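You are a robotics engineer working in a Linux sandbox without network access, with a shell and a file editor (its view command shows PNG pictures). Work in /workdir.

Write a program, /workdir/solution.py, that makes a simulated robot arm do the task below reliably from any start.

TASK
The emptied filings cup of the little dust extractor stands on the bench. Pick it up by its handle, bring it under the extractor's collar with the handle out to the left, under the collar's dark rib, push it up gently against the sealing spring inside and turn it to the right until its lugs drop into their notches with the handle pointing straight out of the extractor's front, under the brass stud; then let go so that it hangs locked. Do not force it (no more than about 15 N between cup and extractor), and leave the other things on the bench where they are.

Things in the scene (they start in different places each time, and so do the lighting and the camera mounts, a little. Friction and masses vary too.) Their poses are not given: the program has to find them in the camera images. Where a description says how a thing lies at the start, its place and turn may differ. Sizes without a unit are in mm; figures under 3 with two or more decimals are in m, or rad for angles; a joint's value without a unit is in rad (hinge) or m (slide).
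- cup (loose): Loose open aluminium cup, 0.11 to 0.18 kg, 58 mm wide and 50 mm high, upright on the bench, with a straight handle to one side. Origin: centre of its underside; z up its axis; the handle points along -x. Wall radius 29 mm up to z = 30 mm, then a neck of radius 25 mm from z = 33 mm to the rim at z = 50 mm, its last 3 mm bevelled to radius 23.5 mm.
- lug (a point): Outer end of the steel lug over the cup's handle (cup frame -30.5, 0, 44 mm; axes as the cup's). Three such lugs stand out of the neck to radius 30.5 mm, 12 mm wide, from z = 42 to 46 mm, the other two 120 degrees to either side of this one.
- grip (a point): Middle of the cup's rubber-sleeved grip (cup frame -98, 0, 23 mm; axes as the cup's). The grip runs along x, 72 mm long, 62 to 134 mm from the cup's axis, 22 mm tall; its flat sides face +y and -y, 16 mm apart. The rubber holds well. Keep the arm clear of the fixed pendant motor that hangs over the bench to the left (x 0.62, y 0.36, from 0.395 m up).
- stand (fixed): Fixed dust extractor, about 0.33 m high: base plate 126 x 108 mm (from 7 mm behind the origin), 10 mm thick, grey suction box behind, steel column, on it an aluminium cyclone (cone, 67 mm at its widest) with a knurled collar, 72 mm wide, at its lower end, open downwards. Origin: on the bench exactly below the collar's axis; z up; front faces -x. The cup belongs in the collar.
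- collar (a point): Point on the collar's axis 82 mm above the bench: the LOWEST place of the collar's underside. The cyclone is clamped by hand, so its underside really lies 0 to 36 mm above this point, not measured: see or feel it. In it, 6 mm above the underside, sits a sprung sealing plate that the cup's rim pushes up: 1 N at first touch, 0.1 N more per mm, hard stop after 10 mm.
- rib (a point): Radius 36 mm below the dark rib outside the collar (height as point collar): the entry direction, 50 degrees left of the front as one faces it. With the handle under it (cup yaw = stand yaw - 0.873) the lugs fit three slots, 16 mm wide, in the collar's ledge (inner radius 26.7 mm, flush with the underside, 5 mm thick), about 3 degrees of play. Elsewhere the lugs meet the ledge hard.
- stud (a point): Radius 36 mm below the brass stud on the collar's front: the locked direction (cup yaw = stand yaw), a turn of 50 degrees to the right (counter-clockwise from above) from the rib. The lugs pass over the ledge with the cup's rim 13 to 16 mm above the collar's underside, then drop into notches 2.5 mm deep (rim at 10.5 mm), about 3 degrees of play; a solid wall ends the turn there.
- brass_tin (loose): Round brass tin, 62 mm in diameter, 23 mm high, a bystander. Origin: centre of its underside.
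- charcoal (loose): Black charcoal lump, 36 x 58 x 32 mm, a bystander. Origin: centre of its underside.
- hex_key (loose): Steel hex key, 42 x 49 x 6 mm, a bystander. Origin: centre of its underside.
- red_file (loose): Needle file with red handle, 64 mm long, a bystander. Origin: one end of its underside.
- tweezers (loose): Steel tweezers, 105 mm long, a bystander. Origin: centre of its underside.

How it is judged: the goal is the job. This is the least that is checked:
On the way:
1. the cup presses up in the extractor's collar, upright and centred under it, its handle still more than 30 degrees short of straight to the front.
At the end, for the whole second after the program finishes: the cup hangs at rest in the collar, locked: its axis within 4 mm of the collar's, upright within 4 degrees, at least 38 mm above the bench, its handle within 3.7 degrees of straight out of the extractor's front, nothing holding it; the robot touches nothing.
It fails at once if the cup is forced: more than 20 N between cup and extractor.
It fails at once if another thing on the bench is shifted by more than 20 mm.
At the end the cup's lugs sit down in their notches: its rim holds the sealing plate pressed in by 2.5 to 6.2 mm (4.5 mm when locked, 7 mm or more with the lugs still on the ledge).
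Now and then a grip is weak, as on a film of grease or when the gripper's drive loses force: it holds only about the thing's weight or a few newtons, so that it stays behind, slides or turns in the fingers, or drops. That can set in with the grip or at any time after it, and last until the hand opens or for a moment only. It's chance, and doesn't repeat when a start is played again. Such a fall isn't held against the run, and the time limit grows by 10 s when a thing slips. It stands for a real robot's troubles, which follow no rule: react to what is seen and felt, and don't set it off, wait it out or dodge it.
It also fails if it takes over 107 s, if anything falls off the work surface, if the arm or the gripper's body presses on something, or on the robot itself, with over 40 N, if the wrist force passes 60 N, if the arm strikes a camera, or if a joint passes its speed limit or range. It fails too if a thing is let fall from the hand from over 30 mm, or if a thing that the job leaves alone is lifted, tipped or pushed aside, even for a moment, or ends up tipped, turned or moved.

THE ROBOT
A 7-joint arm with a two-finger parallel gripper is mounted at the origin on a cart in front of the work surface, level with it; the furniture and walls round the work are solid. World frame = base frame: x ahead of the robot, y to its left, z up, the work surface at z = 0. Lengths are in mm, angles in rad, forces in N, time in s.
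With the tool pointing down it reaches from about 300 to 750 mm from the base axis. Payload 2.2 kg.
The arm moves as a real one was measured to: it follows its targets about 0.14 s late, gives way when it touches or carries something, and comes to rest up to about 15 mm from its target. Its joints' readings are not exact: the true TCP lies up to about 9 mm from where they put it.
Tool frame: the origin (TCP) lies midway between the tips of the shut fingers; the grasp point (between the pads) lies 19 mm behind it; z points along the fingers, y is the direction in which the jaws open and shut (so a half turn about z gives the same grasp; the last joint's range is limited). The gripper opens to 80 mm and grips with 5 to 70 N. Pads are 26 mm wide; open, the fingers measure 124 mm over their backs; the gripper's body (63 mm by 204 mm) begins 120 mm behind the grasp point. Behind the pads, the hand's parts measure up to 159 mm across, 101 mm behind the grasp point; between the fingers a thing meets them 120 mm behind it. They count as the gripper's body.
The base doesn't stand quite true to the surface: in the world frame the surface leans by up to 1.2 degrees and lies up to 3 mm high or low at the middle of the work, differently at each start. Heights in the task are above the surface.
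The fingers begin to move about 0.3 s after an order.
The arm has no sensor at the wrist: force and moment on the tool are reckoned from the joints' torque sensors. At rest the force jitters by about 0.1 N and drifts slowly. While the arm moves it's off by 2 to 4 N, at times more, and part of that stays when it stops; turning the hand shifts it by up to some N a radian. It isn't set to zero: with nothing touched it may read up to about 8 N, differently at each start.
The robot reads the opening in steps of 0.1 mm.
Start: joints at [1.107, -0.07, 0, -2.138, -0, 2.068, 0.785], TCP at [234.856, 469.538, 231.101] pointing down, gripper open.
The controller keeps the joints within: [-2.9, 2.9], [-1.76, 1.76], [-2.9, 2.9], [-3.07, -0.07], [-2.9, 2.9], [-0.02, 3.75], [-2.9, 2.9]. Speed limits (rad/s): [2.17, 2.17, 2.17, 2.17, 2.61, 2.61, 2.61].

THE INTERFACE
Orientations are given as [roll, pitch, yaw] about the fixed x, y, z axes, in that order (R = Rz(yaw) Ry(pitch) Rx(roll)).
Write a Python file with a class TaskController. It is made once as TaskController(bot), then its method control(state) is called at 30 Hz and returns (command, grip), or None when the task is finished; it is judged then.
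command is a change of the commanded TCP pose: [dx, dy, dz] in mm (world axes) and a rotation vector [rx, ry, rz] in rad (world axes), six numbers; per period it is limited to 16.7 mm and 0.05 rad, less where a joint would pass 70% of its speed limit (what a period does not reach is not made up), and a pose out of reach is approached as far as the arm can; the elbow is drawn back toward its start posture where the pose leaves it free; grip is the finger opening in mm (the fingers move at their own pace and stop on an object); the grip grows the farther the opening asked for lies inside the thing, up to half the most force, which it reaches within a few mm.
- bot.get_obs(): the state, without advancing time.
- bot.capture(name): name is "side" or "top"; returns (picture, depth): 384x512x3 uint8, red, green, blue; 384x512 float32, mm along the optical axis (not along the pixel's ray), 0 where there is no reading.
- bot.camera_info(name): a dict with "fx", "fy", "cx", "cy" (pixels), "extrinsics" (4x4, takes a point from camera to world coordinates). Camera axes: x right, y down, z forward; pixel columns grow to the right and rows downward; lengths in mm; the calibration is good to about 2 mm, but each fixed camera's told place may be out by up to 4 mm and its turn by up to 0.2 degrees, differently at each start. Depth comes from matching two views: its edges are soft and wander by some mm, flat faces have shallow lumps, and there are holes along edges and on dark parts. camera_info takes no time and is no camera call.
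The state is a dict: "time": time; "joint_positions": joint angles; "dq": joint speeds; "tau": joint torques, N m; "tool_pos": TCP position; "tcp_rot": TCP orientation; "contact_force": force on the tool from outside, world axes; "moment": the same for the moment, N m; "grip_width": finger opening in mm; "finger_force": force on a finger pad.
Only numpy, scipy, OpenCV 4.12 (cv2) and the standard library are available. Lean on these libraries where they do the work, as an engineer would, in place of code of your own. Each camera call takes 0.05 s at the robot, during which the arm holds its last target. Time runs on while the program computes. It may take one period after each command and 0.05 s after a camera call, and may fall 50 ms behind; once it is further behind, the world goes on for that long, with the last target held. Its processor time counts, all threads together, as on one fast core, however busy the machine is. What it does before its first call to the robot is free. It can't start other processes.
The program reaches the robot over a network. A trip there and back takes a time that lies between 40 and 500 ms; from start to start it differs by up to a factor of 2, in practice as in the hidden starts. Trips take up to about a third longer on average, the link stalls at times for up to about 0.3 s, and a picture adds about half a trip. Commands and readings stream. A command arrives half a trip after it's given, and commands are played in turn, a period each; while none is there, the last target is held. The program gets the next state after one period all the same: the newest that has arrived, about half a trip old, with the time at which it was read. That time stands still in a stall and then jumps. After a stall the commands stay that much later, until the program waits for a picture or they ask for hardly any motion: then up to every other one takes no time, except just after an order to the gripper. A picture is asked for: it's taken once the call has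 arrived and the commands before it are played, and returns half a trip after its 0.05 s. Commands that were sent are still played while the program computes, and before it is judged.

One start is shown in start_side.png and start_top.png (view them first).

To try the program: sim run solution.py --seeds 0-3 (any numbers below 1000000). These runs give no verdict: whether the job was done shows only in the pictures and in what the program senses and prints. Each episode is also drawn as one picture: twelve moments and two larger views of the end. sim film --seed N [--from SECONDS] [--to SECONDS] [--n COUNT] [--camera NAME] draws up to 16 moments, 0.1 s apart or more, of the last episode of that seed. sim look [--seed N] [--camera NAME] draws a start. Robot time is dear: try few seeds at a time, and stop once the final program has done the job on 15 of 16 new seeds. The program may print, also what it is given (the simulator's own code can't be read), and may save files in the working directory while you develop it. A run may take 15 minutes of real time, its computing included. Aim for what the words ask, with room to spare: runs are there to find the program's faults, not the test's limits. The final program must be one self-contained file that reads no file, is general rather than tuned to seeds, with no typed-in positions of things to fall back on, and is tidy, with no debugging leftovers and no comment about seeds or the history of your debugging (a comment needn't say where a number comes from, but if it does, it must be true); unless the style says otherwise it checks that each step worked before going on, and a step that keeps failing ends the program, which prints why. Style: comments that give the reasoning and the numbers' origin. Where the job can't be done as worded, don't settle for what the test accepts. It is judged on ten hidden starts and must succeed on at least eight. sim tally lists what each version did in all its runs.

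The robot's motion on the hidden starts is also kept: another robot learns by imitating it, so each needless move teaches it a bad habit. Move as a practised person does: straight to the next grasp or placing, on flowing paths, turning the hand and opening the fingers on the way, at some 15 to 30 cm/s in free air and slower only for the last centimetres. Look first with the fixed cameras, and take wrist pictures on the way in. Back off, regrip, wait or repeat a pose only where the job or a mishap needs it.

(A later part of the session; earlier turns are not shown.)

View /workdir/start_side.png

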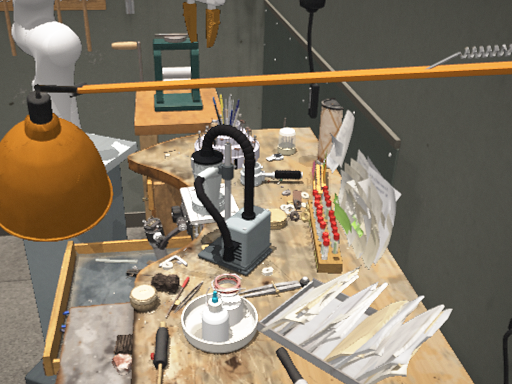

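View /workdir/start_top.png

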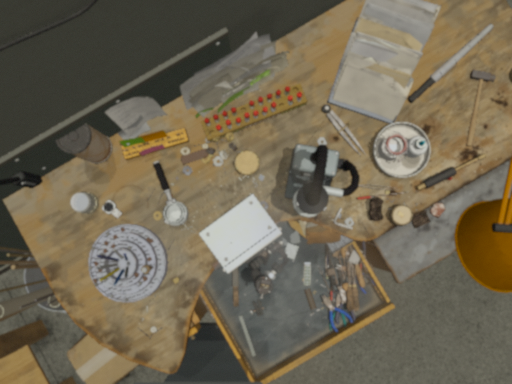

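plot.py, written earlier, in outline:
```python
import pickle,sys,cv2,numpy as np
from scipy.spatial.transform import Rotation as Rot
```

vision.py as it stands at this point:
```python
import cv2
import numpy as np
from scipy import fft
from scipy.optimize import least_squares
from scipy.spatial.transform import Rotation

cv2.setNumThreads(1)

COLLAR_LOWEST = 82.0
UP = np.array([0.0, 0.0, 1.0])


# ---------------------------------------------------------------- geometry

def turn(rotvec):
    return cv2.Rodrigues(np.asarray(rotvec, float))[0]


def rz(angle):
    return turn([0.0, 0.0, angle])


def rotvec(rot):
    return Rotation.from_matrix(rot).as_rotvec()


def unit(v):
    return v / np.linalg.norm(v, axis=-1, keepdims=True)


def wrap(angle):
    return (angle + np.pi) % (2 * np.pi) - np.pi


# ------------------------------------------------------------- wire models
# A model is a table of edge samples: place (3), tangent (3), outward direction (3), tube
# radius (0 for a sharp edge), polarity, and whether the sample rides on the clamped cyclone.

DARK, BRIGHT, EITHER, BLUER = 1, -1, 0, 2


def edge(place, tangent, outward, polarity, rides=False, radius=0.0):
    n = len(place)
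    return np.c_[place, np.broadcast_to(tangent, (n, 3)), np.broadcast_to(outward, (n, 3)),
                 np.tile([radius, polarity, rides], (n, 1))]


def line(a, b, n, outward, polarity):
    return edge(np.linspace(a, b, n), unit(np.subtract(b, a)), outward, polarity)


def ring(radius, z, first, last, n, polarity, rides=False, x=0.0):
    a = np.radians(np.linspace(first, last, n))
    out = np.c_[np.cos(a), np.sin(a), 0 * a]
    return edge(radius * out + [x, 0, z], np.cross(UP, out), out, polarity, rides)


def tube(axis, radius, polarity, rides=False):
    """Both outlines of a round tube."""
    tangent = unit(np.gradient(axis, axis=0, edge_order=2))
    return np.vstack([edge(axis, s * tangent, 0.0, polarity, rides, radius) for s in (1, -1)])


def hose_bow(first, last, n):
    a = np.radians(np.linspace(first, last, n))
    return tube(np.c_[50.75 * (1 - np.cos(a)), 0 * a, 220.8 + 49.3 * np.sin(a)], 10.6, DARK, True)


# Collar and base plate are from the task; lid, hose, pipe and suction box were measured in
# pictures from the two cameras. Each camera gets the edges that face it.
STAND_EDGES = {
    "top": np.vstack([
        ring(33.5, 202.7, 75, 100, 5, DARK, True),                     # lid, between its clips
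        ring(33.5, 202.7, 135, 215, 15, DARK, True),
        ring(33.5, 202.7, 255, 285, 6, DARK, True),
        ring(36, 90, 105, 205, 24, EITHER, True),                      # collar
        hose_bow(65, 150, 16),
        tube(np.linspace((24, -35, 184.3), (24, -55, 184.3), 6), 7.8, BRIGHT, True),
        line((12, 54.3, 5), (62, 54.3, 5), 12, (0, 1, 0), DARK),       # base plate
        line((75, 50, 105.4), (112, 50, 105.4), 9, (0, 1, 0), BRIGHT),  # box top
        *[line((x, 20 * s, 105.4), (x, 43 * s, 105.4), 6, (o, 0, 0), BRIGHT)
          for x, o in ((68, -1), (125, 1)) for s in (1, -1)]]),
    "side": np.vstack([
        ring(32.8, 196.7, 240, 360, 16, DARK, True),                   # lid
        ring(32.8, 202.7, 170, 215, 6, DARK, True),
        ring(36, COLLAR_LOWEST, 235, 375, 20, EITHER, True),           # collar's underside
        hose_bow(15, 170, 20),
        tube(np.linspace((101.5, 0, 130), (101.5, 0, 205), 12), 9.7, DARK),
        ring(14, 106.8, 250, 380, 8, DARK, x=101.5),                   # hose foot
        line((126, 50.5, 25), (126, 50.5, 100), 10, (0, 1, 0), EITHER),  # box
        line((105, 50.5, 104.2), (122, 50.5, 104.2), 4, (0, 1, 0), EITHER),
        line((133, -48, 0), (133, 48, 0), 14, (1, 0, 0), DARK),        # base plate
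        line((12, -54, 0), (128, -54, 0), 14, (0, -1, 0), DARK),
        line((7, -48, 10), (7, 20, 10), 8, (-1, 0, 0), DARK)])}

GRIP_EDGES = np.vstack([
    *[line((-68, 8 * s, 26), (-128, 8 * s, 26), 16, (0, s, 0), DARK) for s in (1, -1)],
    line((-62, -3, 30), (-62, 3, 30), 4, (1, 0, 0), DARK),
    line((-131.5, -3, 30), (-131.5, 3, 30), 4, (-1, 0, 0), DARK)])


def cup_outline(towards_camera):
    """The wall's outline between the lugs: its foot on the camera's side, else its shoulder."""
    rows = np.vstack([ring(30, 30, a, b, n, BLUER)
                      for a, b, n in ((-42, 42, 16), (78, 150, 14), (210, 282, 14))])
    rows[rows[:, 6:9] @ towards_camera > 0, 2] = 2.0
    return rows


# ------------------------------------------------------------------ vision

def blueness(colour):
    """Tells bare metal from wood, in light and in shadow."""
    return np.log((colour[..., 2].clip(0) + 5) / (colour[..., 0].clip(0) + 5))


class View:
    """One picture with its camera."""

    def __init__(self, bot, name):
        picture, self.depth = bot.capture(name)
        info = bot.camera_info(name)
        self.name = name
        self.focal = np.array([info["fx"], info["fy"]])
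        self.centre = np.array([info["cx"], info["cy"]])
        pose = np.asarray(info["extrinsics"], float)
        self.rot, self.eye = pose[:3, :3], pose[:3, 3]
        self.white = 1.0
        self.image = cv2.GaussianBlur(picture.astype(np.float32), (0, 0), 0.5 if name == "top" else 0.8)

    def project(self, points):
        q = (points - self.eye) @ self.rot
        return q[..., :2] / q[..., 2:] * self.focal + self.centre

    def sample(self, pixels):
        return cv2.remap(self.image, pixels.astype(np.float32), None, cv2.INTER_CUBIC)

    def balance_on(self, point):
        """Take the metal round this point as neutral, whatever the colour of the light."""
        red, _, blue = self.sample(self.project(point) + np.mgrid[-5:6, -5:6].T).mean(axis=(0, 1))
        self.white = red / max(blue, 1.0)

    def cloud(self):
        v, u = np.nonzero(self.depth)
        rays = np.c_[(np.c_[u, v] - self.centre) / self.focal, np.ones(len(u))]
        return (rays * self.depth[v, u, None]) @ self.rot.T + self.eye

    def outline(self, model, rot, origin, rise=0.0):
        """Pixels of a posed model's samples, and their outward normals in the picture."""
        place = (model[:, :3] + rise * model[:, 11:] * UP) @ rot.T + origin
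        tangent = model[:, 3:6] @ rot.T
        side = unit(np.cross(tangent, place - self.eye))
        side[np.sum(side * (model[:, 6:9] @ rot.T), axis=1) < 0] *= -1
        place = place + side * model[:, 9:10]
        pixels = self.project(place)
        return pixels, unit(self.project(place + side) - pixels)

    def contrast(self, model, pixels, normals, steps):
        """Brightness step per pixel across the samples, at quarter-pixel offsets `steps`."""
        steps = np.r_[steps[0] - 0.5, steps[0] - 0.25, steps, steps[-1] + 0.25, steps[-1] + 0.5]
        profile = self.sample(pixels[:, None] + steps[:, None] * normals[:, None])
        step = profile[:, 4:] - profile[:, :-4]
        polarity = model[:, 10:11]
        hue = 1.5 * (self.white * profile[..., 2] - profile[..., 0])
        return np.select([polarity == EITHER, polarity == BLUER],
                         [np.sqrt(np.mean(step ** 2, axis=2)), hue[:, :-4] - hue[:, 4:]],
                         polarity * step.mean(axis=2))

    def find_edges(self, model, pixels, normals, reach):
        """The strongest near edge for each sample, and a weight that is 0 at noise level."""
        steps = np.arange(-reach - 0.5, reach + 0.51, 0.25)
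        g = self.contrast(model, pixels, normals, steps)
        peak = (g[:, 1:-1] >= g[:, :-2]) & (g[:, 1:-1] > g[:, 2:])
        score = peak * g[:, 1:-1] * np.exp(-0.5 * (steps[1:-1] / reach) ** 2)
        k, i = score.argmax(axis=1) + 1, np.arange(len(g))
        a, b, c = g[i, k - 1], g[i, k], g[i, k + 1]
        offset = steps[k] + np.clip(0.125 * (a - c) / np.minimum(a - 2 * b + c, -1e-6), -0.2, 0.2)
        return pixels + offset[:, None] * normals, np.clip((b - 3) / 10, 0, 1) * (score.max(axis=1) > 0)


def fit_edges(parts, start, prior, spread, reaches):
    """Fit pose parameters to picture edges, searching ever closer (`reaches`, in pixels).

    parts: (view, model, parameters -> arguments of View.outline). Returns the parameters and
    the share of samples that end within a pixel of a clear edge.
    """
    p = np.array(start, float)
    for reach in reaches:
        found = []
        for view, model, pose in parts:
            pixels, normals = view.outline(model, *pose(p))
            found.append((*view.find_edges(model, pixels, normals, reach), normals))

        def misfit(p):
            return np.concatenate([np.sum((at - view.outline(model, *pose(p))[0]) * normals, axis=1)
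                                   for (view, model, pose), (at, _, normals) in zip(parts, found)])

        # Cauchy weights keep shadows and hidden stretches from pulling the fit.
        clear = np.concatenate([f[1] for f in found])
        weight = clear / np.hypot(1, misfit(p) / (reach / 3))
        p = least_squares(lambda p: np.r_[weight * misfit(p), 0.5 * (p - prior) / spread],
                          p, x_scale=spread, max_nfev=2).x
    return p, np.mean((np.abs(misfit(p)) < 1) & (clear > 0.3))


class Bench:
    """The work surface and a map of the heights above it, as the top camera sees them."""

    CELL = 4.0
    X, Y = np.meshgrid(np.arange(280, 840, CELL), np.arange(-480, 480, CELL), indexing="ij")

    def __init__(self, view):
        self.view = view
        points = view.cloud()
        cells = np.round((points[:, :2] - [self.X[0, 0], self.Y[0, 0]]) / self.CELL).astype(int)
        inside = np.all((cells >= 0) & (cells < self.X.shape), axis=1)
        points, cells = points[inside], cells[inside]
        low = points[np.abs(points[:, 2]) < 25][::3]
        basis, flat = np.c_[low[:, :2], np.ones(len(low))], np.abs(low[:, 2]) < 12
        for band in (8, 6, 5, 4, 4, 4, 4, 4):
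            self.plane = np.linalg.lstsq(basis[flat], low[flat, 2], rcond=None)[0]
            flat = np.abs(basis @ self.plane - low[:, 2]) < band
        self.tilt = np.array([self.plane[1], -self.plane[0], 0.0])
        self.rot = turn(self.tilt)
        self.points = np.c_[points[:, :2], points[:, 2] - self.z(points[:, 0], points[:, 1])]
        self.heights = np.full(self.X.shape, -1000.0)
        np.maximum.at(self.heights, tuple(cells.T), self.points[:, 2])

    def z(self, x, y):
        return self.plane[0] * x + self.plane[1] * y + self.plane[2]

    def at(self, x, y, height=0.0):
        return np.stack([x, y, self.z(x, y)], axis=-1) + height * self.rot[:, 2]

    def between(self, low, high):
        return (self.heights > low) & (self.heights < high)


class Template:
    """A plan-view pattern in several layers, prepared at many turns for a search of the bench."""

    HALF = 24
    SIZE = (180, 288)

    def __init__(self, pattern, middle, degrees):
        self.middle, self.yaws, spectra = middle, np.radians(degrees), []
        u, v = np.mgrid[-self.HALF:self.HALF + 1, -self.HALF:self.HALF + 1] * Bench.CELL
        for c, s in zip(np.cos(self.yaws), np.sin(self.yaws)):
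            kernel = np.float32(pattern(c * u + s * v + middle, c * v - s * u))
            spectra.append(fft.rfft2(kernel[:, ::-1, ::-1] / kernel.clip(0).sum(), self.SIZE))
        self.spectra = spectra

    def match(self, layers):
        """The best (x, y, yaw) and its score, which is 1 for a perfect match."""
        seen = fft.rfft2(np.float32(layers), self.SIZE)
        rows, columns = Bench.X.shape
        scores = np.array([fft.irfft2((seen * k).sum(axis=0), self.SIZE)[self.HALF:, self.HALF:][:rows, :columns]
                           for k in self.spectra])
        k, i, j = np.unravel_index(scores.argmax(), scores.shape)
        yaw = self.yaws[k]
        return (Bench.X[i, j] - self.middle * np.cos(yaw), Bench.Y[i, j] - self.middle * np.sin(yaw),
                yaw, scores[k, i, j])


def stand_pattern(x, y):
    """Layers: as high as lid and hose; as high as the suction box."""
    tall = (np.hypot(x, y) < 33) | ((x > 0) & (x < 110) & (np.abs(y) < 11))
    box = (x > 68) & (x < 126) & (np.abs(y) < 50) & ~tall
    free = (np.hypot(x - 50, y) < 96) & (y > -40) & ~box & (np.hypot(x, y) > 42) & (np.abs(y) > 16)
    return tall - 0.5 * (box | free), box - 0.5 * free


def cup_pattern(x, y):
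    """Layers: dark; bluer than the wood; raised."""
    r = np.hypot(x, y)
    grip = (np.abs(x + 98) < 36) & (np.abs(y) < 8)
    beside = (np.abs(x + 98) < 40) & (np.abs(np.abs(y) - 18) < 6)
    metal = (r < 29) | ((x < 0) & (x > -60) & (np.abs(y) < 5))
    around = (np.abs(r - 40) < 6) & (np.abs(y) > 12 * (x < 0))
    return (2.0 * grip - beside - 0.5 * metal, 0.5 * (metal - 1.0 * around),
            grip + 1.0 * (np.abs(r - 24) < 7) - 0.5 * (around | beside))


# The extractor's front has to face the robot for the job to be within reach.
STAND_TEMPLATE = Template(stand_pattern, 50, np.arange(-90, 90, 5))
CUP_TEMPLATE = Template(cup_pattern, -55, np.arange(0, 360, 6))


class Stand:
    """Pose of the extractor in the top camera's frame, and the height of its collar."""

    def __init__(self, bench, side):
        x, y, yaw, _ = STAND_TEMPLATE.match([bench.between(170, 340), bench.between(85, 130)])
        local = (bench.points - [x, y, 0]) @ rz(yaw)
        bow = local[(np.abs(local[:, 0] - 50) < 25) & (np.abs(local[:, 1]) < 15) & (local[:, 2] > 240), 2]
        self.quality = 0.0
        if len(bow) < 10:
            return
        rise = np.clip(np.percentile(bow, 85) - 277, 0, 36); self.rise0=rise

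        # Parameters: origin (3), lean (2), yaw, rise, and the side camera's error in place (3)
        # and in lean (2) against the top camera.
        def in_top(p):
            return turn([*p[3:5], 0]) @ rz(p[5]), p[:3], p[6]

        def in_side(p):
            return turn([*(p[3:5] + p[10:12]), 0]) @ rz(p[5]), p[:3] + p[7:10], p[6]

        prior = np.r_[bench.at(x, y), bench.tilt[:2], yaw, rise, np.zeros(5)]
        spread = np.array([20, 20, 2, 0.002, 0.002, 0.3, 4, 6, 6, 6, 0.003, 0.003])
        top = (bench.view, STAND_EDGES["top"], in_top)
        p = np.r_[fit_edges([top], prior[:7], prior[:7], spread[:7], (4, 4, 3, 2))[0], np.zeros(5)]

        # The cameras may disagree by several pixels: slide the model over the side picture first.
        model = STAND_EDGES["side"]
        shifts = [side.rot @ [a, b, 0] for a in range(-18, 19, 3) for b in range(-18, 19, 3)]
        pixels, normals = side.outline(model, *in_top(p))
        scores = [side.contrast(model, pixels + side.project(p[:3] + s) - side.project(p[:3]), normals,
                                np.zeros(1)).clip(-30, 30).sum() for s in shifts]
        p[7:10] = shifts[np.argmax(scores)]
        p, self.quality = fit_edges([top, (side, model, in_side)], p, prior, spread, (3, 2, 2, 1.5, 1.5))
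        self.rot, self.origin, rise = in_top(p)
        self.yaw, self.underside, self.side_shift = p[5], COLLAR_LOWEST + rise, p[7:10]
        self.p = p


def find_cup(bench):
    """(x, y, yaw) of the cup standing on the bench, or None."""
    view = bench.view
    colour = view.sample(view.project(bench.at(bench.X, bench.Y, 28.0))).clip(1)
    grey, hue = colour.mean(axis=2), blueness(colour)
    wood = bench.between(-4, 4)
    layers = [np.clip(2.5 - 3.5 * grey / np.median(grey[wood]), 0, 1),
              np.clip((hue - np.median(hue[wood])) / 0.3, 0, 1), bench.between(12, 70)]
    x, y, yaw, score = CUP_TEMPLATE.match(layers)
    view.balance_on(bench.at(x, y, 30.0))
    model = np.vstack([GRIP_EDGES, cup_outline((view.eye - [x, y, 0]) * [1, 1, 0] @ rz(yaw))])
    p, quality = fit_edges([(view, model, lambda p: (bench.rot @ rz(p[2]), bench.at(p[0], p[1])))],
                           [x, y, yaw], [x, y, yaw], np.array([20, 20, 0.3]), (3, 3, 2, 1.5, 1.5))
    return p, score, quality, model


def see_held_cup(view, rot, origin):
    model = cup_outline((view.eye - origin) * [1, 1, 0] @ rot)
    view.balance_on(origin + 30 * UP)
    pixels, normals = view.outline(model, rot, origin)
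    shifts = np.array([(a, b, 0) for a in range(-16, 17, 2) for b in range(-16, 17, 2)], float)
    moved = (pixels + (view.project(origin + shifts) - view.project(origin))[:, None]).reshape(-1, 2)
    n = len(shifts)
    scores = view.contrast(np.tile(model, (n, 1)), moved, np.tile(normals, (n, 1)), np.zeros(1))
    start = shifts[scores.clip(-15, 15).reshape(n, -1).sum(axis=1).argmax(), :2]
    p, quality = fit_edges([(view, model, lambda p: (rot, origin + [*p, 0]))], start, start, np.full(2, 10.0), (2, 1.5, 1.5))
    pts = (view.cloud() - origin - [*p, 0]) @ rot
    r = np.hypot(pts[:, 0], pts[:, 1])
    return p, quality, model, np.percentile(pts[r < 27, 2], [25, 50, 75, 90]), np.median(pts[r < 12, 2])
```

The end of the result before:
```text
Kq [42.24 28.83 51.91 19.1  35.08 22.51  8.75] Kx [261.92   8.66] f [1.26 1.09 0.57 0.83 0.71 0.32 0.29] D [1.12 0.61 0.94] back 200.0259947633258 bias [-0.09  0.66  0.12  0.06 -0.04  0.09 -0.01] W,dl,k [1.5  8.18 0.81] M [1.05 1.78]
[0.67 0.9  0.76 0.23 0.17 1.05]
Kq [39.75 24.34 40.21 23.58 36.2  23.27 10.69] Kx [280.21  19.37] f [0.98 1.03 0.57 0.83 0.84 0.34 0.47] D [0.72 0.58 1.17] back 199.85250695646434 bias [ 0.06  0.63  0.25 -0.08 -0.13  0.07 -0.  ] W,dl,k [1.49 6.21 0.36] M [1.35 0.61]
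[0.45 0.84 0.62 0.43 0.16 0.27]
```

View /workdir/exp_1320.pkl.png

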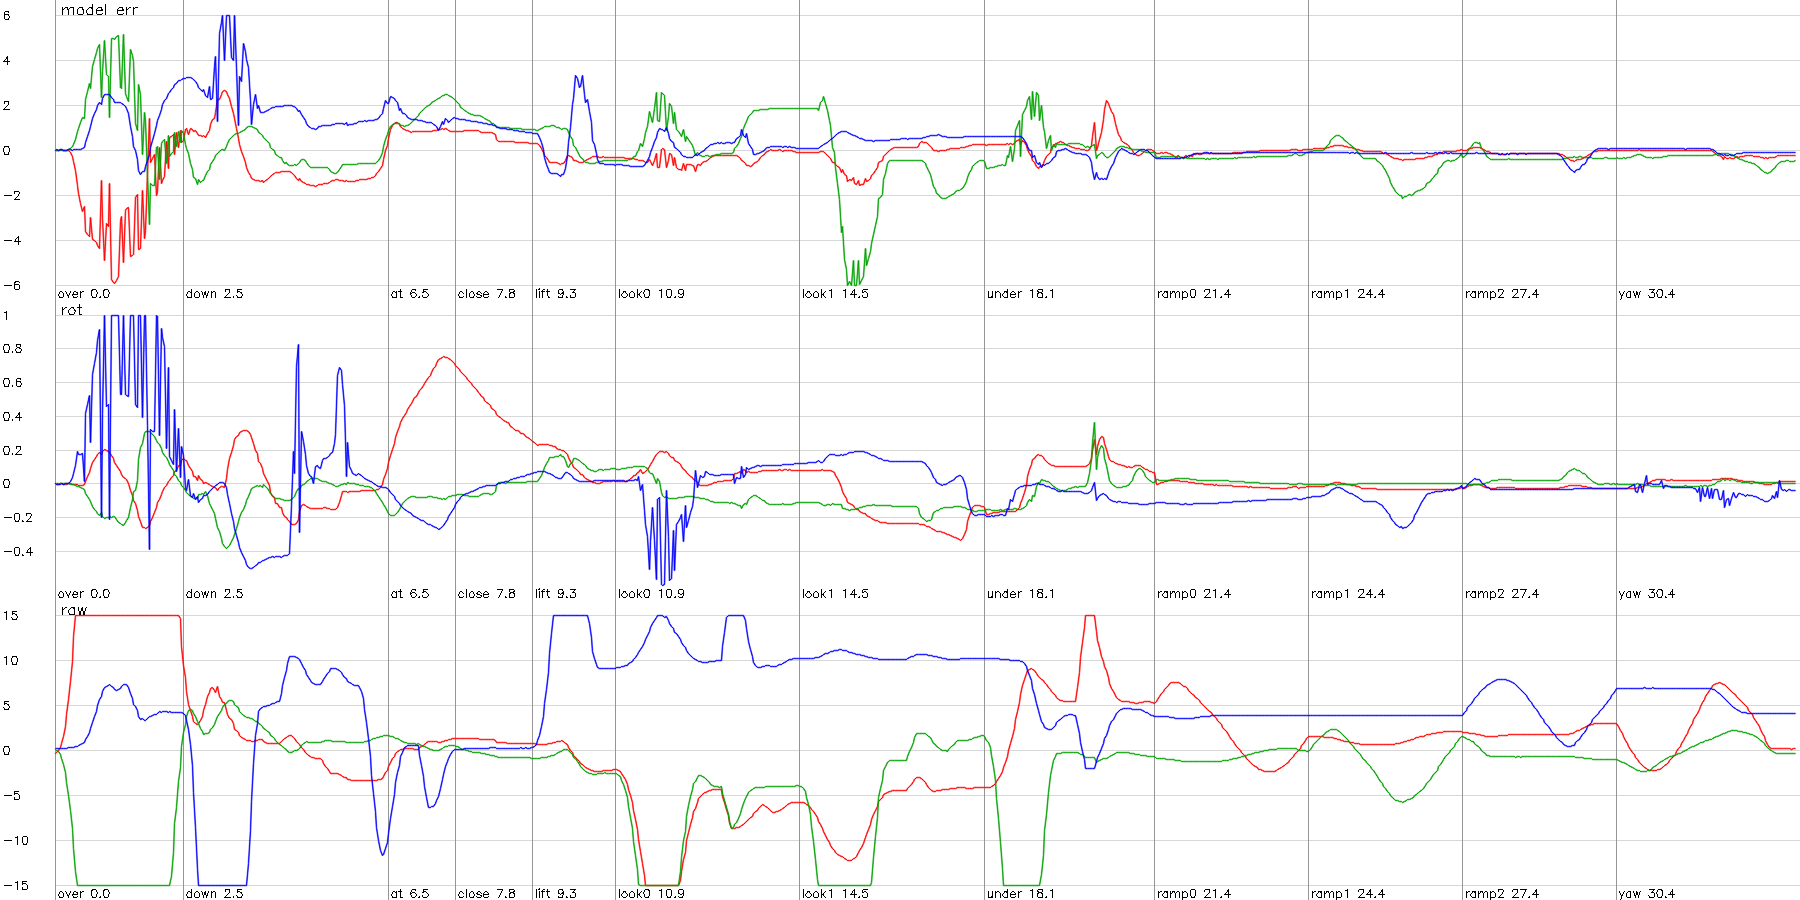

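```bash
cd /workdir; python3 - <<'E'
v=open('vision.py').read()
geo=v[v.index('# ---------------------------------------------------------------- geometry'):v.index('class Bench:')]
tpl=v[v.index('class Template:'):v.index('def find_cup')]
tpl=tpl.replace("; self.rise0=rise","").replace("        self.p = p\n","")
head='''"""Lock the filings cup into the dust extractor's bayonet collar.

The cameras find the extractor and the cup by fitting wire models to picture edges. The cup is
taken from above and shown to the top camera beside the collar, which cancels the errors of arm
and camera. The rest goes by feel: the arm is soft, so its lag behind a model of the free arm
measures contact far better than the force reading does. Units: mm, rad, s, N.
"""
from collections import deque
from itertools import product

import cv2
import numpy as np
from scipy import fft, ndimage
from scipy.optimize import least_squares
from scipy.spatial.transform import Rotation

cv2.setNumThreads(1)

DT = 1 / 30
UP = np.array([0.0, 0.0, 1.0])
DEG = np.pi / 180

# From the task.
COLLAR_LOWEST = 82.0
CUP_HEIGHT = 50.0
LOCK_TURN = 0.873
RIM_AT_STOP = 16.0        # rim above the collar's underside, sealing plate at its hard stop
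RIM_LOCKED = 10.5

LEVER = 88.0              # cup axis to TCP: short, yet the pads stay on the rubber despite 10 mm of error
TIP_HEIGHT = 7.0          # finger tips above the cup's underside: the pads cover the whole grip
OPENING = 50.0            # 17 mm to spare on each side of the grip
CARRY_HEIGHT = 40.0       # clears the 23 mm tin, and a cup that slips has not far to fall
SPEED = 260.0
TURN_SPEED = 1.2          # the commands are limited to 1.5 rad/s


'''
bench='''class Bench:
    """The work surface and plan-view maps of it, as the top camera sees them."""

    CELL = 4.0
    X, Y = np.meshgrid(np.arange(280, 840, CELL), np.arange(-480, 480, CELL), indexing="ij")

    def __init__(self, view):
        self.view = view
        points = view.cloud()
        cells = np.round((points[:, :2] - [self.X[0, 0], self.Y[0, 0]]) / self.CELL).astype(int)
        inside = np.all((cells >= 0) & (cells < self.X.shape), axis=1)
        points, cells = points[inside], cells[inside]
        low = points[np.abs(points[:, 2]) < 25][::3]
        basis, flat = np.c_[low[:, :2], np.ones(len(low))], np.abs(low[:, 2]) < 12
        for band in (8, 6, 5, 4, 4, 4, 4, 4):
            self.plane = np.linalg.lstsq(basis[flat], low[flat, 2], rcond=None)[0]
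            flat = np.abs(basis @ self.plane - low[:, 2]) < band
        self.tilt = np.array([self.plane[1], -self.plane[0], 0.0])
        self.rot = turn(self.tilt)
        self.points = np.c_[points[:, :2], points[:, 2] - self.z(points[:, 0], points[:, 1])]
        self.heights = np.full(self.X.shape, -1000.0)
        np.maximum.at(self.heights, tuple(cells.T), self.points[:, 2])

        # Colours at the height of the cup's grip, relative to the wood.
        colour = view.sample(view.project(self.at(self.X, self.Y, 28.0)))
        grey, hue, wood = colour.mean(axis=2), blueness(colour), self.between(-4, 4)
        self.grey, self.hue = grey / np.median(grey[wood]), hue - np.median(hue[wood])

    def z(self, x, y):
        return self.plane[0] * x + self.plane[1] * y + self.plane[2]

    def at(self, x, y, height=0.0):
        return np.stack([x, y, self.z(x, y)], axis=-1) + np.multiply.outer(height, self.rot[:, 2])

    def between(self, low, high):
        return (self.heights > low) & (self.heights < high)

    @classmethod
    def read(cls, layer, xy):
        index = (np.moveaxis(xy, -1, 0).T - [cls.X[0, 0], cls.Y[0, 0]]).T / cls.CELL
        return ndimage.map_coordinates(layer, index, order=1, mode="nearest")


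'''
rest='''def find_cup(bench):
    """(x, y, yaw) of the cup standing on the bench, or None."""
    x, y, yaw, score = CUP_TEMPLATE.match([np.clip(2.5 - 3.5 * bench.grey, 0, 1),
                                           np.clip(bench.hue / 0.3, 0, 1), bench.between(12, 70)])
    view = bench.view
    view.balance_on(bench.at(x, y, 30.0))
    model = np.vstack([GRIP_EDGES, cup_outline((view.eye - [x, y, 0]) * [1, 1, 0] @ rz(yaw))])
    p, quality = fit_edges([(view, model, lambda p: (bench.rot @ rz(p[2]), bench.at(p[0], p[1])))],
                           [x, y, yaw], [x, y, yaw], np.array([20, 20, 0.3]), (3, 3, 2, 1.5, 1.5))
    print(f"cup at ({p[0]:.0f}, {p[1]:.0f}), yaw {p[2] / DEG:.0f} deg, match {score:.2f}, fit {quality:.2f}")
    return p if score > 0.5 and quality > 0.4 else None


def measure_cup(view, rot, origin):
    """How far the cup's body lies from `origin` in the top picture (x, y, z), and the fit's quality."""
    model = cup_outline((view.eye - origin) * [1, 1, 0] @ rot)
    view.balance_on(origin + 30 * UP)
    pixels, normals = view.outline(model, rot, origin)
    shifts = np.array(list(product(range(-20, 21, 2), range(-20, 21, 2), [0])), float)
    moved = pixels + (view.project(origin + shifts) - view.project(origin))[:, None]
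    n = len(shifts)
    scores = view.contrast(np.tile(model, (n, 1)), moved.reshape(-1, 2), np.tile(normals, (n, 1)), np.zeros(1))
    start = shifts[scores.clip(-15, 15).reshape(n, -1).sum(axis=1).argmax(), :2]
    p, quality = fit_edges([(view, model, lambda p: (rot, origin + [*p, 0]))],
                           start, start, np.full(2, 10.0), (2, 1.5, 1.5))
    points = (view.cloud() - origin - [*p, 0]) @ rot
    body = points[(np.hypot(points[:, 0], points[:, 1]) < 27) & (points[:, 2] < 100), 2]
    if len(body) < 50:
        return np.zeros(3), 0.0
    # Depth blurs the thin wall: on a standing cup the upper quartile was measured at 24 mm.
    return np.r_[p, np.percentile(body, 75) - 24], quality


# ---------------------------------------------------------------- planning
# A pose is (x, y, height above the bench, yaw) of the cup's frame; an empty hand moves as if
# it held a cup.

def along(yaw):
    return np.stack([np.cos(yaw), np.sin(yaw)], axis=-1)


def smoothstep(s):
    s = np.clip(s, 0, 1)
    return s * s * (3 - 2 * s)


def tcp_xy(poses):
    return poses[..., :2] - LEVER * along(poses[..., 3])


def pose_for_tcp(xyz, yaw):
    return np.concatenate([xyz[..., :2] + LEVER * along(yaw), xyz[..., 2:], np.asarray(yaw)[..., None]], axis=-1)


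def timed(poses, speeds, blend):
    """One pose per period along a polyline; a moving average of `blend` seconds rounds it off."""
    poses = np.asarray(poses, float)
    step = np.diff(poses, axis=0)
    hand = np.linalg.norm(np.c_[np.diff(tcp_xy(poses), axis=0), step[:, 2]], axis=1)
    length = np.maximum(hand, np.linalg.norm(step[:, :3], axis=1))
    times = np.r_[0, np.cumsum(np.maximum(length / speeds, np.abs(step[:, 3]) / TURN_SPEED) + 1e-6)]
    window = np.hanning(int(blend / DT) + 2)[1:-1]
    ticks = np.arange(-len(window), times[-1] / DT + len(window)) * DT
    return np.stack([np.convolve(np.interp(ticks, times, c), window / window.sum(), "valid")
                     for c in poses.T], axis=1)[1:]


class Room:
    """Distances to the things on the bench, the cup left out."""

    def __init__(self, bench, cup):
        x, y = np.moveaxis((np.dstack([bench.X, bench.Y]) - cup[:2]) @ rz(cup[2])[:2, :2], -1, 0)
        own = (np.hypot(x, y) < 48) | ((x < 0) & (x > -152) & (np.abs(y) < 26))
        self.heights = np.where(own, 0.0, ndimage.median_filter(bench.heights, 5))
        self.wood = 1.0 * (own | (bench.hue < 0.15))

        def distance(mask):
            return bench.CELL * ndimage.distance_transform_edt(~ndimage.binary_opening(mask, iterations=2))

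        self.to_tall = distance(self.heights > 28)
        # Low things that are not bare metal may be loose, as the brass tin is: even a cup that
        # sags in the fingers must not brush them.
        self.to_loose = distance((self.heights > 11) & (self.heights < 45) & (self.wood > 0))
        self.to_any = distance(np.abs(self.heights) > 8)

    def crowding(self, poses):
        """By how much cup, fingers or handle come too close to something, for each pose."""
        cup, tail = poses[..., :2], poses[..., :2] - 134 * along(poses[..., 3])
        return np.max([42 - Bench.read(self.to_tall, cup), 45 - Bench.read(self.to_loose, cup),
                       45 - Bench.read(self.to_tall, tcp_xy(poses)), 20 - Bench.read(self.to_tall, tail)],
                      axis=0).clip(0)

    def look_spot(self, stand):
        """Beside the collar, left of the column, where most of the cup's outline has wood behind it."""
        local = np.array([(x, y, 0.0) for x, y in product(range(-40, 26, 5), range(70, 131, 5))
                          if np.hypot(x, y) > 85])
        spots = (stand.origin + local @ stand.rot.T)[:, :2]
        wood = Bench.read(self.wood, spots[:, None] + 35 * along(np.arange(24) * np.pi / 12)).mean(axis=1)
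        near_loose = (45 - Bench.read(self.to_loose, spots)).clip(0)
        return spots[np.argmin(np.linalg.norm(local, axis=1) - 100 * wood + 5 * near_loose)]

    def free_spot(self, pose):
        """The nearest place where the cup can stand, at this yaw, with room for the open fingers."""
        spots = np.c_[Bench.X.ravel(), Bench.Y.ravel()]
        room = np.min([Bench.read(self.to_any, spots - back * along(pose[3])) - needed
                       for back, needed in ((0, 42), (LEVER, 45), (134, 18))], axis=0)
        return spots[np.argmin(np.linalg.norm(spots - pose[:2], axis=1) - 20 * room.clip(None, 0))]

    def swing(self, start, end):
        """The best of some level paths that turn the cup on the way, and its cost."""
        s = np.linspace(0, 1, 41)
        best = None
        for pivot, bow, share in product((0, 45, LEVER), (0, -30, 30, -60), (1.0, 0.8, 0.6)):
            yaw = start[3] + (end[3] - start[3]) * np.minimum(s / share, 1)
            a, b = start[:2] - pivot * along(start[3]), end[:2] - pivot * along(end[3])
            across = unit(b - a + 1e-6)[::-1] * [-1, 1]
            xy = a + np.outer(s, b - a) + np.outer(bow * np.sin(np.pi * s), across) + pivot * along(yaw)
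            poses = np.c_[xy, start[2] + (end[2] - start[2]) * smoothstep(s), yaw]
            travel = np.maximum(*[np.linalg.norm(np.diff(p, axis=0), axis=1) for p in (xy, tcp_xy(poses))])
            seconds = np.maximum(travel / SPEED, np.abs(np.diff(yaw)) / TURN_SPEED).sum()
            # The gripper's body is 204 mm long, so the turn should be over before the cyclone is near.
            late = np.abs(yaw - end[3]) * (np.linalg.norm(tcp_xy(poses) - end[:2], axis=1) < 60)
            crowding = self.crowding(poses)
            cost = seconds + travel.sum() / 500 + 0.1 * crowding.max() + 0.3 * crowding.mean() + late.max()
            if best is None or cost < best[1]:
                best = poses, cost
        return best


# --------------------------------------------------------------------- arm

def kinematics(q):
    """TCP position, tool rotation and Jacobian (m, rad) of the arm, which has a Panda's links."""
    frame, axes, origins = np.eye(4), [], []
    for (a, d, twist), c, s in zip(Arm.LINKS, np.cos(q), np.sin(q)):
        k = 1 - abs(twist)
        frame = frame @ np.array([[c, -s, 0, a], [s * k, c * k, -twist, -d * twist],
                                  [s * twist, c * twist, k, d * k], [0, 0, 0, 1]])
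        axes.append(frame[:3, 2])
        origins.append(frame[:3, 3])
    pos = frame[:3, 3] + 312.3 * frame[:3, 2]
    jacobian = np.vstack([np.cross(axes, (pos - origins) / 1000).T, np.transpose(axes)])
    return pos, frame[:3, :3] @ Arm.TOOL_TURN, jacobian


def difference(a, b):
    return np.r_[a[0] - b[0], rotvec(a[1] @ b[1].T)]


class Arm:
    """Steers the soft arm through its friction and the link's delay (a Smith predictor).

    A model of the free arm runs without delay and is held tightly to the wanted pose; the real arm
    gets the same commands. What the real one does differently is learnt as an offset in free air
    and is read as `yielded` in contact, about 0.45 N per mm.
    """

    LINKS = ((0, 333, 0), (0, 0, -1), (0, 316, 1), (82.5, 0, 1), (-82.5, 384, -1), (0, 0, 1), (88, 0, 1))
    TOOL_TURN = rz(-np.pi / 4)
    TO_SI = np.array([1e-3] * 3 + [1.0] * 3)
    # Fitted to recorded free motions, in SI units: per joint, then at the flange.
    STIFFNESS = np.diag([40, 26, 45, 21, 35, 23, 10.0]), np.diag([270.0] * 3 + [14.0] * 3)
    DAMPING = np.diag([3.6, 5.4, 4.5, 4.5, 2.7, 1.8, 0.9]), np.diag([22.0] * 3 + [2.0] * 3)
    INERTIA = np.diag([0.55, 0.55, 0.45, 0.45, 0.16, 0.16, 0.11]), np.diag([3.5] * 3 + [0.0] * 3)
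    FRICTION = np.array([1.1, 1.05, 0.57, 0.83, 0.77, 0.33, 0.38])
    BIAS = np.array([0, 0.65, 0.15, 0, -0.08, 0.08, 0])
    ELBOW_RETURN = 0.025

    def __init__(self, state):
        self.q, self.goal, self.dq = np.array(state["joint_positions"]), np.array(state["joint_positions"]), np.zeros(7)
        *self.model, self.jacobian = kinematics(self.q)
        self.target, self.wanted, self.seen = self.model, self.model, self.model
        self.integral, self.error, self.offset, self.yielded = np.zeros((4, 6))
        self.learning = np.ones(6)
        self.load = np.zeros(6)
        self.clock, self.delays, self.astray = state["time"], [0.25], 0.0
        self.history = deque([(self.clock, self.model)], maxlen=45)

    def advance(self):
        """One period of the model under the present target."""
        *pose, jacobian = kinematics(self.goal)
        inverse = np.linalg.pinv(jacobian)
        elbow = -self.ELBOW_RETURN * self.goal[2] * (np.eye(7) - inverse @ jacobian)[2]
        self.goal = self.goal + inverse @ (difference(self.target, pose) * self.TO_SI) + elbow

        flange = self.jacobian.copy()
        flange[:3] += np.cross(flange[3:].T, -0.205 * self.model[1][:, 2]).T
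        k, d, m = (joint + flange.T @ tool @ flange for joint, tool in (self.STIFFNESS, self.DAMPING, self.INERTIA))
        drive = k @ (self.goal - self.q) + m @ self.dq / DT + self.BIAS + self.jacobian.T @ self.load
        resist = m / DT + d + k * DT
        for _, j in product(range(8), range(7)):      # implicit step with Coulomb friction, by Gauss-Seidel
            free = drive[j] - resist[j] @ self.dq + resist[j, j] * self.dq[j]
            self.dq[j] = (free - min(max(free, -self.FRICTION[j]), self.FRICTION[j])) / resist[j, j]
        self.q = self.q + self.dq * DT
        *self.model, self.jacobian = kinematics(self.q)
        self.clock += DT
        self.history.append((self.clock, self.model))

    def observe(self, state):
        while self.clock < state["time"] - DT:         # the target was held while a picture was taken
            self.advance()
        self.clock = max(self.clock, state["time"])
        self.seen = np.array(state["tool_pos"]), Rotation.from_euler("xyz", state["tcp_rot"]).as_matrix()
        times = np.array([t for t, _ in self.history])
        places = np.array([pose[0] for _, pose in self.history])
        speeds = np.linalg.norm(np.diff(places, axis=0, prepend=places[:1]), axis=1) / DT

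        # In fast motion the nearest model pose tells the delay; stalls only ever lengthen it.
        gaps = np.linalg.norm(places + self.offset[:3] - self.seen[0], axis=1)
        self.astray = gaps.min()
        if speeds[gaps.argmin()] > 120:
            self.delays.append(state["time"] - times[gaps.argmin()])
        index = np.interp(state["time"] - np.percentile(self.delays, 30), times, np.arange(len(times)))
        i = int(index)
        before, after = self.history[i][1], self.history[min(i + 1, len(times) - 1)][1]
        self.yielded = difference(self.seen, before) - (index - i) * difference(after, before) - self.offset
        # A doubt about the delay spoils the comparison in proportion to the speed.
        speed = speeds[max(i - 6, 0):i + 2].max() + 150 * np.abs(state["dq"]).max()
        self.offset = self.offset + self.learning * self.yielded * 3 * DT / (1 + (speed / 30) ** 2)

    def steer(self, pos, rot):
        """The command for this period."""
        velocity = difference((pos, rot), self.wanted) / DT
        error = difference(self.wanted, self.model) - self.offset
        limit = np.array([25.0] * 3 + [0.06] * 3)
        self.integral = np.clip(self.integral + 8 * error * DT, -limit, limit)
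        lead = 0.14 * velocity + 1.5 * error + 0.06 * (error - self.error) / DT + self.integral - self.offset
        self.wanted, self.error = (pos, rot), error
        command = difference((pos + lead[:3], turn(lead[3:]) @ rot), self.target)
        command[:3] /= max(1, np.linalg.norm(command[:3]) / 15)
        command[3:] /= max(1, np.linalg.norm(command[3:]) / 0.049)
        self.target = self.target[0] + command[:3], turn(command[3:]) @ self.target[1]
        self.advance()
        return command


'''
open('part1.py','w').write(head+geo+bench+tpl+rest)
E
cat > part2.py <<'E'
# -------------------------------------------------------------------- task

class Dropped(Exception):
    """The cup has left the fingers."""


class GiveUp(Exception):
    """A step keeps failing, or going on would be unsafe."""


class TaskController:
    def __init__(self, bot):
        self.bot = bot
        self.arm = None
        self.grip, self.holding = 80.0, False
        self.steps = self.job()

    def control(self, state):
        self.state = state
        if self.arm is None:
            self.arm = Arm(state)
        self.arm.observe(state)
        try:
            self.pose = np.array(next(self.steps), float)
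        except StopIteration:
            return None
        except GiveUp as reason:
            print(f"giving up: {reason}")
            return None
        return self.arm.steer(*self.hand_for(self.pose)), self.grip

    # Poses live in the top camera's frame; `shift` takes them to the arm's.

    def hand_for(self, pose):
        rot = self.bench.rot @ rz(pose[3])
        pos = self.bench.at(*pose[:3]) + self.shift + rot @ [-LEVER, 0, TIP_HEIGHT]
        return pos, rot @ rz(self.flip) @ np.diag([1.0, -1.0, -1.0])

    def measured(self):
        """The cup's pose by the arm's last reading."""
        pos, rot = self.arm.seen
        rot = rot @ np.diag([1.0, -1.0, -1.0]) @ rz(-self.flip)
        origin = pos - self.shift - rot @ [-LEVER, 0, TIP_HEIGHT]
        height = origin[2] - self.bench.z(*origin[:2])
        heading = self.bench.rot.T @ rot[:, 0]
        yaw = self.pose[3] + wrap(np.arctan2(heading[1], heading[0]) - self.pose[3])
        return np.r_[(origin - height * self.bench.rot[:, 2])[:2], height, yaw]

    def rebase(self, shift):
        """Change the shift without moving the hand."""
        before = self.hand_for(self.pose)[0]
        self.shift = shift
        for _ in range(2):
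            self.pose[:3] += before - self.hand_for(self.pose)[0]

    def step(self, pose):
        yield pose
        if self.holding and self.state["grip_width"] < 8:
            raise Dropped
        if self.arm.astray > 28:                       # about 13 N
            raise GiveUp("the arm is blocked")

    def move(self, poses, speeds=SPEED, blend=0.5):
        for pose in timed([self.pose, *poses], speeds, blend):
            yield from self.step(pose)

    def wait(self, seconds):
        for _ in range(round(seconds / DT)):
            yield from self.step(self.pose)

    def look(self, name):
        view = View(self.bot, name)
        self.state = self.bot.get_obs()
        self.arm.observe(self.state)
        return view

    def in_collar(self, rim, yaw):
        return np.r_[self.stand.origin[:2], self.stand.underside + rim - CUP_HEIGHT, yaw]

    def rim(self):
        return self.measured()[2] + CUP_HEIGHT - self.stand.underside

    def job(self):
        top, side = self.look("top"), self.look("side")
        self.bench = Bench(top)
        self.stand = Stand(self.bench, side)
        if self.stand.quality < 0.6:
            raise GiveUp("the extractor was not found")
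        cup = find_cup(self.bench)
        if cup is None:
            raise GiveUp("the cup was not found")
        self.room = Room(self.bench, cup)
        # The bench lies within 3 mm of z = 0, so most of what the camera sees beyond that is its own error.
        self.shift = -0.7 * self.bench.z(*(cup[:2] + self.stand.origin[:2]) / 2) * UP
        self.flip, self.pose = 0.0, np.zeros(4)
        self.pose = self.measured()
        self.pose[2] = self.arm.seen[0][2] - self.shift[2] - TIP_HEIGHT - self.bench.z(*self.pose[:2])
        self.rebase(self.shift)

        yield from self.fetch(cup)
        yield from self.carry()
        self.sight()
        yield from self.insert()
        yield from self.lock()
        yield from self.release()

    def fetch(self, cup):
        """Choose the grasp that needs least turning, sweep down onto the handle and close."""
        self.spot = self.room.look_spot(self.stand)
        tool_yaw = self.pose[3] + self.flip
        options = []
        for half_turns, full_turns in product(range(-4, 5), range(-1, 3)):
            grasp = np.r_[cup[:2], CARRY_HEIGHT, cup[2]]
            entry = self.stand.yaw - LOCK_TURN + 2 * np.pi * full_turns
            poses = np.array([grasp, self.in_collar(0, entry), self.in_collar(0, entry + LOCK_TURN)])
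            x, y = tcp_xy(poses).T
            last_joint = np.arctan2(y, x) + np.pi / 4 - poses[:, 3] - half_turns * np.pi
            if np.abs(last_joint).max() < 2.8:
                cost = self.room.swing(grasp, np.r_[self.spot, CARRY_HEIGHT, entry])[1]
                cost += 0.4 * abs(cup[2] + half_turns * np.pi - tool_yaw)
                options.append((cost, half_turns * np.pi, entry))
        if not options:
            raise GiveUp("no grasp lets the wrist turn far enough")
        _, flip, self.entry_yaw = min(options)
        start = np.r_[tcp_xy(self.pose), self.pose[2]]
        self.flip = flip
        self.pose = pose_for_tcp(start, tool_yaw - flip)

        # Stay high over the tool carousel, swing wide of the pendant motor, come down from above.
        grasp = np.r_[cup[:2], 0.0, cup[2]]
        above = np.r_[tcp_xy(grasp), 45.0]
        via = start + 0.75 * (above - start)
        corners = np.array([start, [via[0], min(via[1], 220), 245], [*above[:2], 245], above])
        s = np.linspace(0, 1, 41)[1:, None]
        curve = np.hstack([(1 - s) ** 3, 3 * s * (1 - s) ** 2, 3 * s * s * (1 - s), s ** 3]) @ corners
        done = np.cumsum(np.linalg.norm(np.diff(curve, axis=0, prepend=[start]), axis=1))
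        yaw = self.pose[3] + (cup[2] - self.pose[3]) * np.minimum(done / max(done[-1] - 60, 1), 1)
        self.grip = OPENING
        yield from self.move([*pose_for_tcp(curve, yaw), grasp + [0, 0, 12, 0], grasp],
                             np.r_[np.full(40, SPEED), 130, 45])
        yield from self.close()

    def close(self):
        self.grip = 0.0
        yield from self.wait(0.5)
        self.arm.learning[:] = 0
        for _ in range(60):
            if self.state["grip_width"] < 18 and self.state["finger_force"] > 2:
                break
            yield from self.wait(DT)
        self.holding = True
        # The cup stands on the bench now, wherever the hand believes it is.
        self.rebase(self.shift + self.measured()[2] * UP)

    def carry(self):
        rot = self.bench.rot @ rz(self.pose[3])
        weight = -1.45 * UP
        end = np.r_[self.spot, max(self.in_collar(-14, 0)[2], 34), self.entry_yaw]
        poses = self.room.swing(np.r_[self.pose[:2], CARRY_HEIGHT, self.pose[3]], end)[0]
        poses[0, 2] = 25
        self.arm.learning[:] = 1
        yield from self.move(poses, np.r_[120, np.full(40, 220.0)])
        yield from self.wait(0.1)

    def sight(self):
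        view = self.look("top")
        pose = self.measured()
        error, quality = measure_cup(view, self.bench.rot @ rz(pose[3]), self.bench.at(*pose[:3]))
        print("sight", error.round(1), round(quality, 2), "h", round(self.stand.underside - 82, 1), self.state["time"])
        self.rebase(self.shift - error * [1, 1, 0])

    def insert(self):
        gap = np.clip(self.stand.underside - 71, 11, 15)
        under = self.in_collar(-gap, self.entry_yaw)
        edge_on = under + np.r_[72 * unit(self.pose[:2] - under[:2]), 0, 0]
        near = under + np.r_[8 * unit(self.pose[:2] - under[:2]), 0, 0]
        yield from self.move([edge_on, near, under], np.array([90, 130, 40]), 0.4)
        yield from self.push()

    def push(self):
        pose, speed = self.pose.copy(), 0.0
        while True:
            rim = self.rim()
            if rim > -7:
                self.arm.learning[2] = 0
            if rim > -3:
                self.arm.learning[:] = 0
            if -self.arm.yielded[2] > LAGMAX or rim > 35:
                break
            speed = min(speed + 1, 10)
            pose[2] += speed * DT
            yield from self.step(pose)
        yield from self.wait(0.5)
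        print("push", self.rim(), self.arm.yielded.round(2), self.state["time"])

    def lock(self):
        if self.rim() < 11:
            raise GiveUp("blocked")
        start = self.measured()
        pose = np.r_[start[:2], start[2] + 6.5, start[3]]
        yield from self.move([pose, pose + [0, 0, 0, 5 * DEG], pose + [0, 0, 0, LOCK_TURN]], np.array([20, 7, 45]), 0.4)
        yield from self.move([np.r_[self.pose[:2], start[2] - 14, self.pose[3]]], 20, 0.3)
        yield from self.wait(0.5)
        print("seat", self.rim(), self.arm.yielded.round(2), self.state["time"])

    def release(self):
        self.grip, self.holding = OPENING, False
        yield from self.wait(0.7)
        yield from self.move([self.pose + np.r_[-15 * along(self.pose[3]), 70, 0]], 150)
        self.look("side")
E
python3 - <<'E'
s=open('/workdir/part1.py').read()
s=s.replace("        self.load = np.zeros(6)\n","        self.load_at = None                            # centre of the carried weight, tool frame, m\n")
s=s.replace(" + self.BIAS + self.jacobian.T @ self.load\n",""" + self.BIAS
        if self.load_at is not None:
            drive += self.jacobian.T @ np.r_[self.WEIGHT, np.cross(self.model[1] @ self.load_at, self.WEIGHT)]
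""").replace("    ELBOW_RETURN = 0.025\n","    ELBOW_RETURN = 0.025\n    WEIGHT = -1.45 * UP                                # a cup of middling mass\n")
open('/workdir/part1.py','w').write(s)
s=open('/workdir/part2.py').read()
s=s.replace("        rot = self.bench.rot @ rz(self.pose[3])\n        weight = -1.45 * UP\n","        self.arm.load_at = rz(self.flip) @ [0.06, 0, 0]\n").replace("        yield from self.wait(0.7)\n","        self.arm.load_at = None\n        yield from self.wait(0.7)\n")
open('/workdir/part2.py','w').write(s)
E
cat > dev.py <<'E'

import pickle as _pk, os as _os, traceback as _tb, time as _tm
_TC=TaskController
class TaskController(_TC):
    def __init__(s,bot):
        super().__init__(bot);s._log=[];s._pics=[];s._cpu=[]
    def look(s,name):
        v=super().look(name);s._pics.append((name,dict(v.__dict__),s.state,s.measured() if hasattr(s,'pose') else None));return v
    def control(s,st):
        t=_tm.process_time()
        try: out=super().control(st)
        except Exception: print(_tb.format_exc());out=None
        s._cpu.append(_tm.process_time()-t)
        if out is None or st['time']>104:
            _os.makedirs('logs',exist_ok=True);f='logs/%d.pkl'%_os.getpid()
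            _pk.dump(dict(log=s._log,pics=s._pics,stand=getattr(s,'stand',s.arm).__dict__,plane=s.bench.plane),open(f,'wb'));print(f,'cpu',np.round(np.percentile(s._cpu,[50,99,100]),4),'delay',np.percentile(s.arm.delays,30).round(3));return None
        g=s.steps;tag=''
        while g is not None:
            if g.gi_code.co_name not in('step','move','wait'):tag=g.gi_code.co_name
            g=g.gi_yieldfrom
        a=s.arm;s._log.append(dict(st,tag=tag,cp=a.target[0],cR=a.target[1],pose=s.pose.copy(),meas=s.measured(),yl=a.yielded.copy(),off=a.offset.copy(),err=a.error.copy(),g=s.grip,astray=a.astray,clock=a.clock))
        return out
E
cat > pl.py <<'E'
from plot import *
o=pickle.load(open('logs/%s.pkl'%sys.argv[1],'rb'));a,b=map(float,sys.argv[2:4]);L=[l for l in o['log'] if a<=l['time']<=b]
g=lambda k:np.array([l[k] for l in L]);t=g('clock');S=o['stand'];c=np.r_[S['origin'][:2],S['underside']-50];m=g('meas')
k=len(L)//2
plot([('cup-collar',(m[:,:3]-c).clip(-20,30)),('cup xy, yaw-entry/lock',np.c_[m[:,:2]-c[:2],(np.degrees(m[:,3]-S['yaw'])%360+5)%50-5 if 0 else ((np.degrees(m[:,3]-S['yaw'])+180)%360-180+25)%50-25].clip(-6,6)),('yielded',np.c_[g('yl')[:,:3],np.degrees(g('yl')[:,5])].clip(-16,12)),('offset, model err',np.c_[g('off')[:,:3],g('err')[:,:3]].clip(-5,5)),('F',g('contact_force')-g('contact_force')[k]),('M',g('moment')-g('moment')[k]),('grip',np.c_[(g('grip_width').clip(10,18)-14)*10,g('finger_force')])],t,list(g('tag')),Hh=210)
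E
cat > mk.sh <<'E'
cat part1.py part2.py > solution.py; cat solution.py dev.py > trial.py
E
sh mk.sh; echo "LAGMAX=16" >> trial.py; sim run trial.py --seeds 1
```

```text
seed 1: ran (24.91 s, 0.43 s of it while the program computed)
  peaks (forces smoothed over 0.04 s; joint_speed as a share of its limit): {'wrist_N': 14.4, 'joint_speed': 0.38}
  printed:
    cup at (634, 62), yaw 269 deg, match 0.87, fit 0.77
    sight [ 3.7  3.7 -6.4] 0.86 h 12.7 7.275
    push 36.88350696362724 [-2.180e+00  3.200e+00 -1.476e+01  1.000e-02  2.000e-02  0.000e+00] 16.175
    seat 28.362237189407026 [-2.68  8.58  6.57  0.01  0.01 -0.04] 21.5333
    logs/1632.pkl cpu [0.0016 0.0055 0.6279] delay 0.133
seed 1 drawn, picture: /workdir/pics/film_23_1.png
1 run
```

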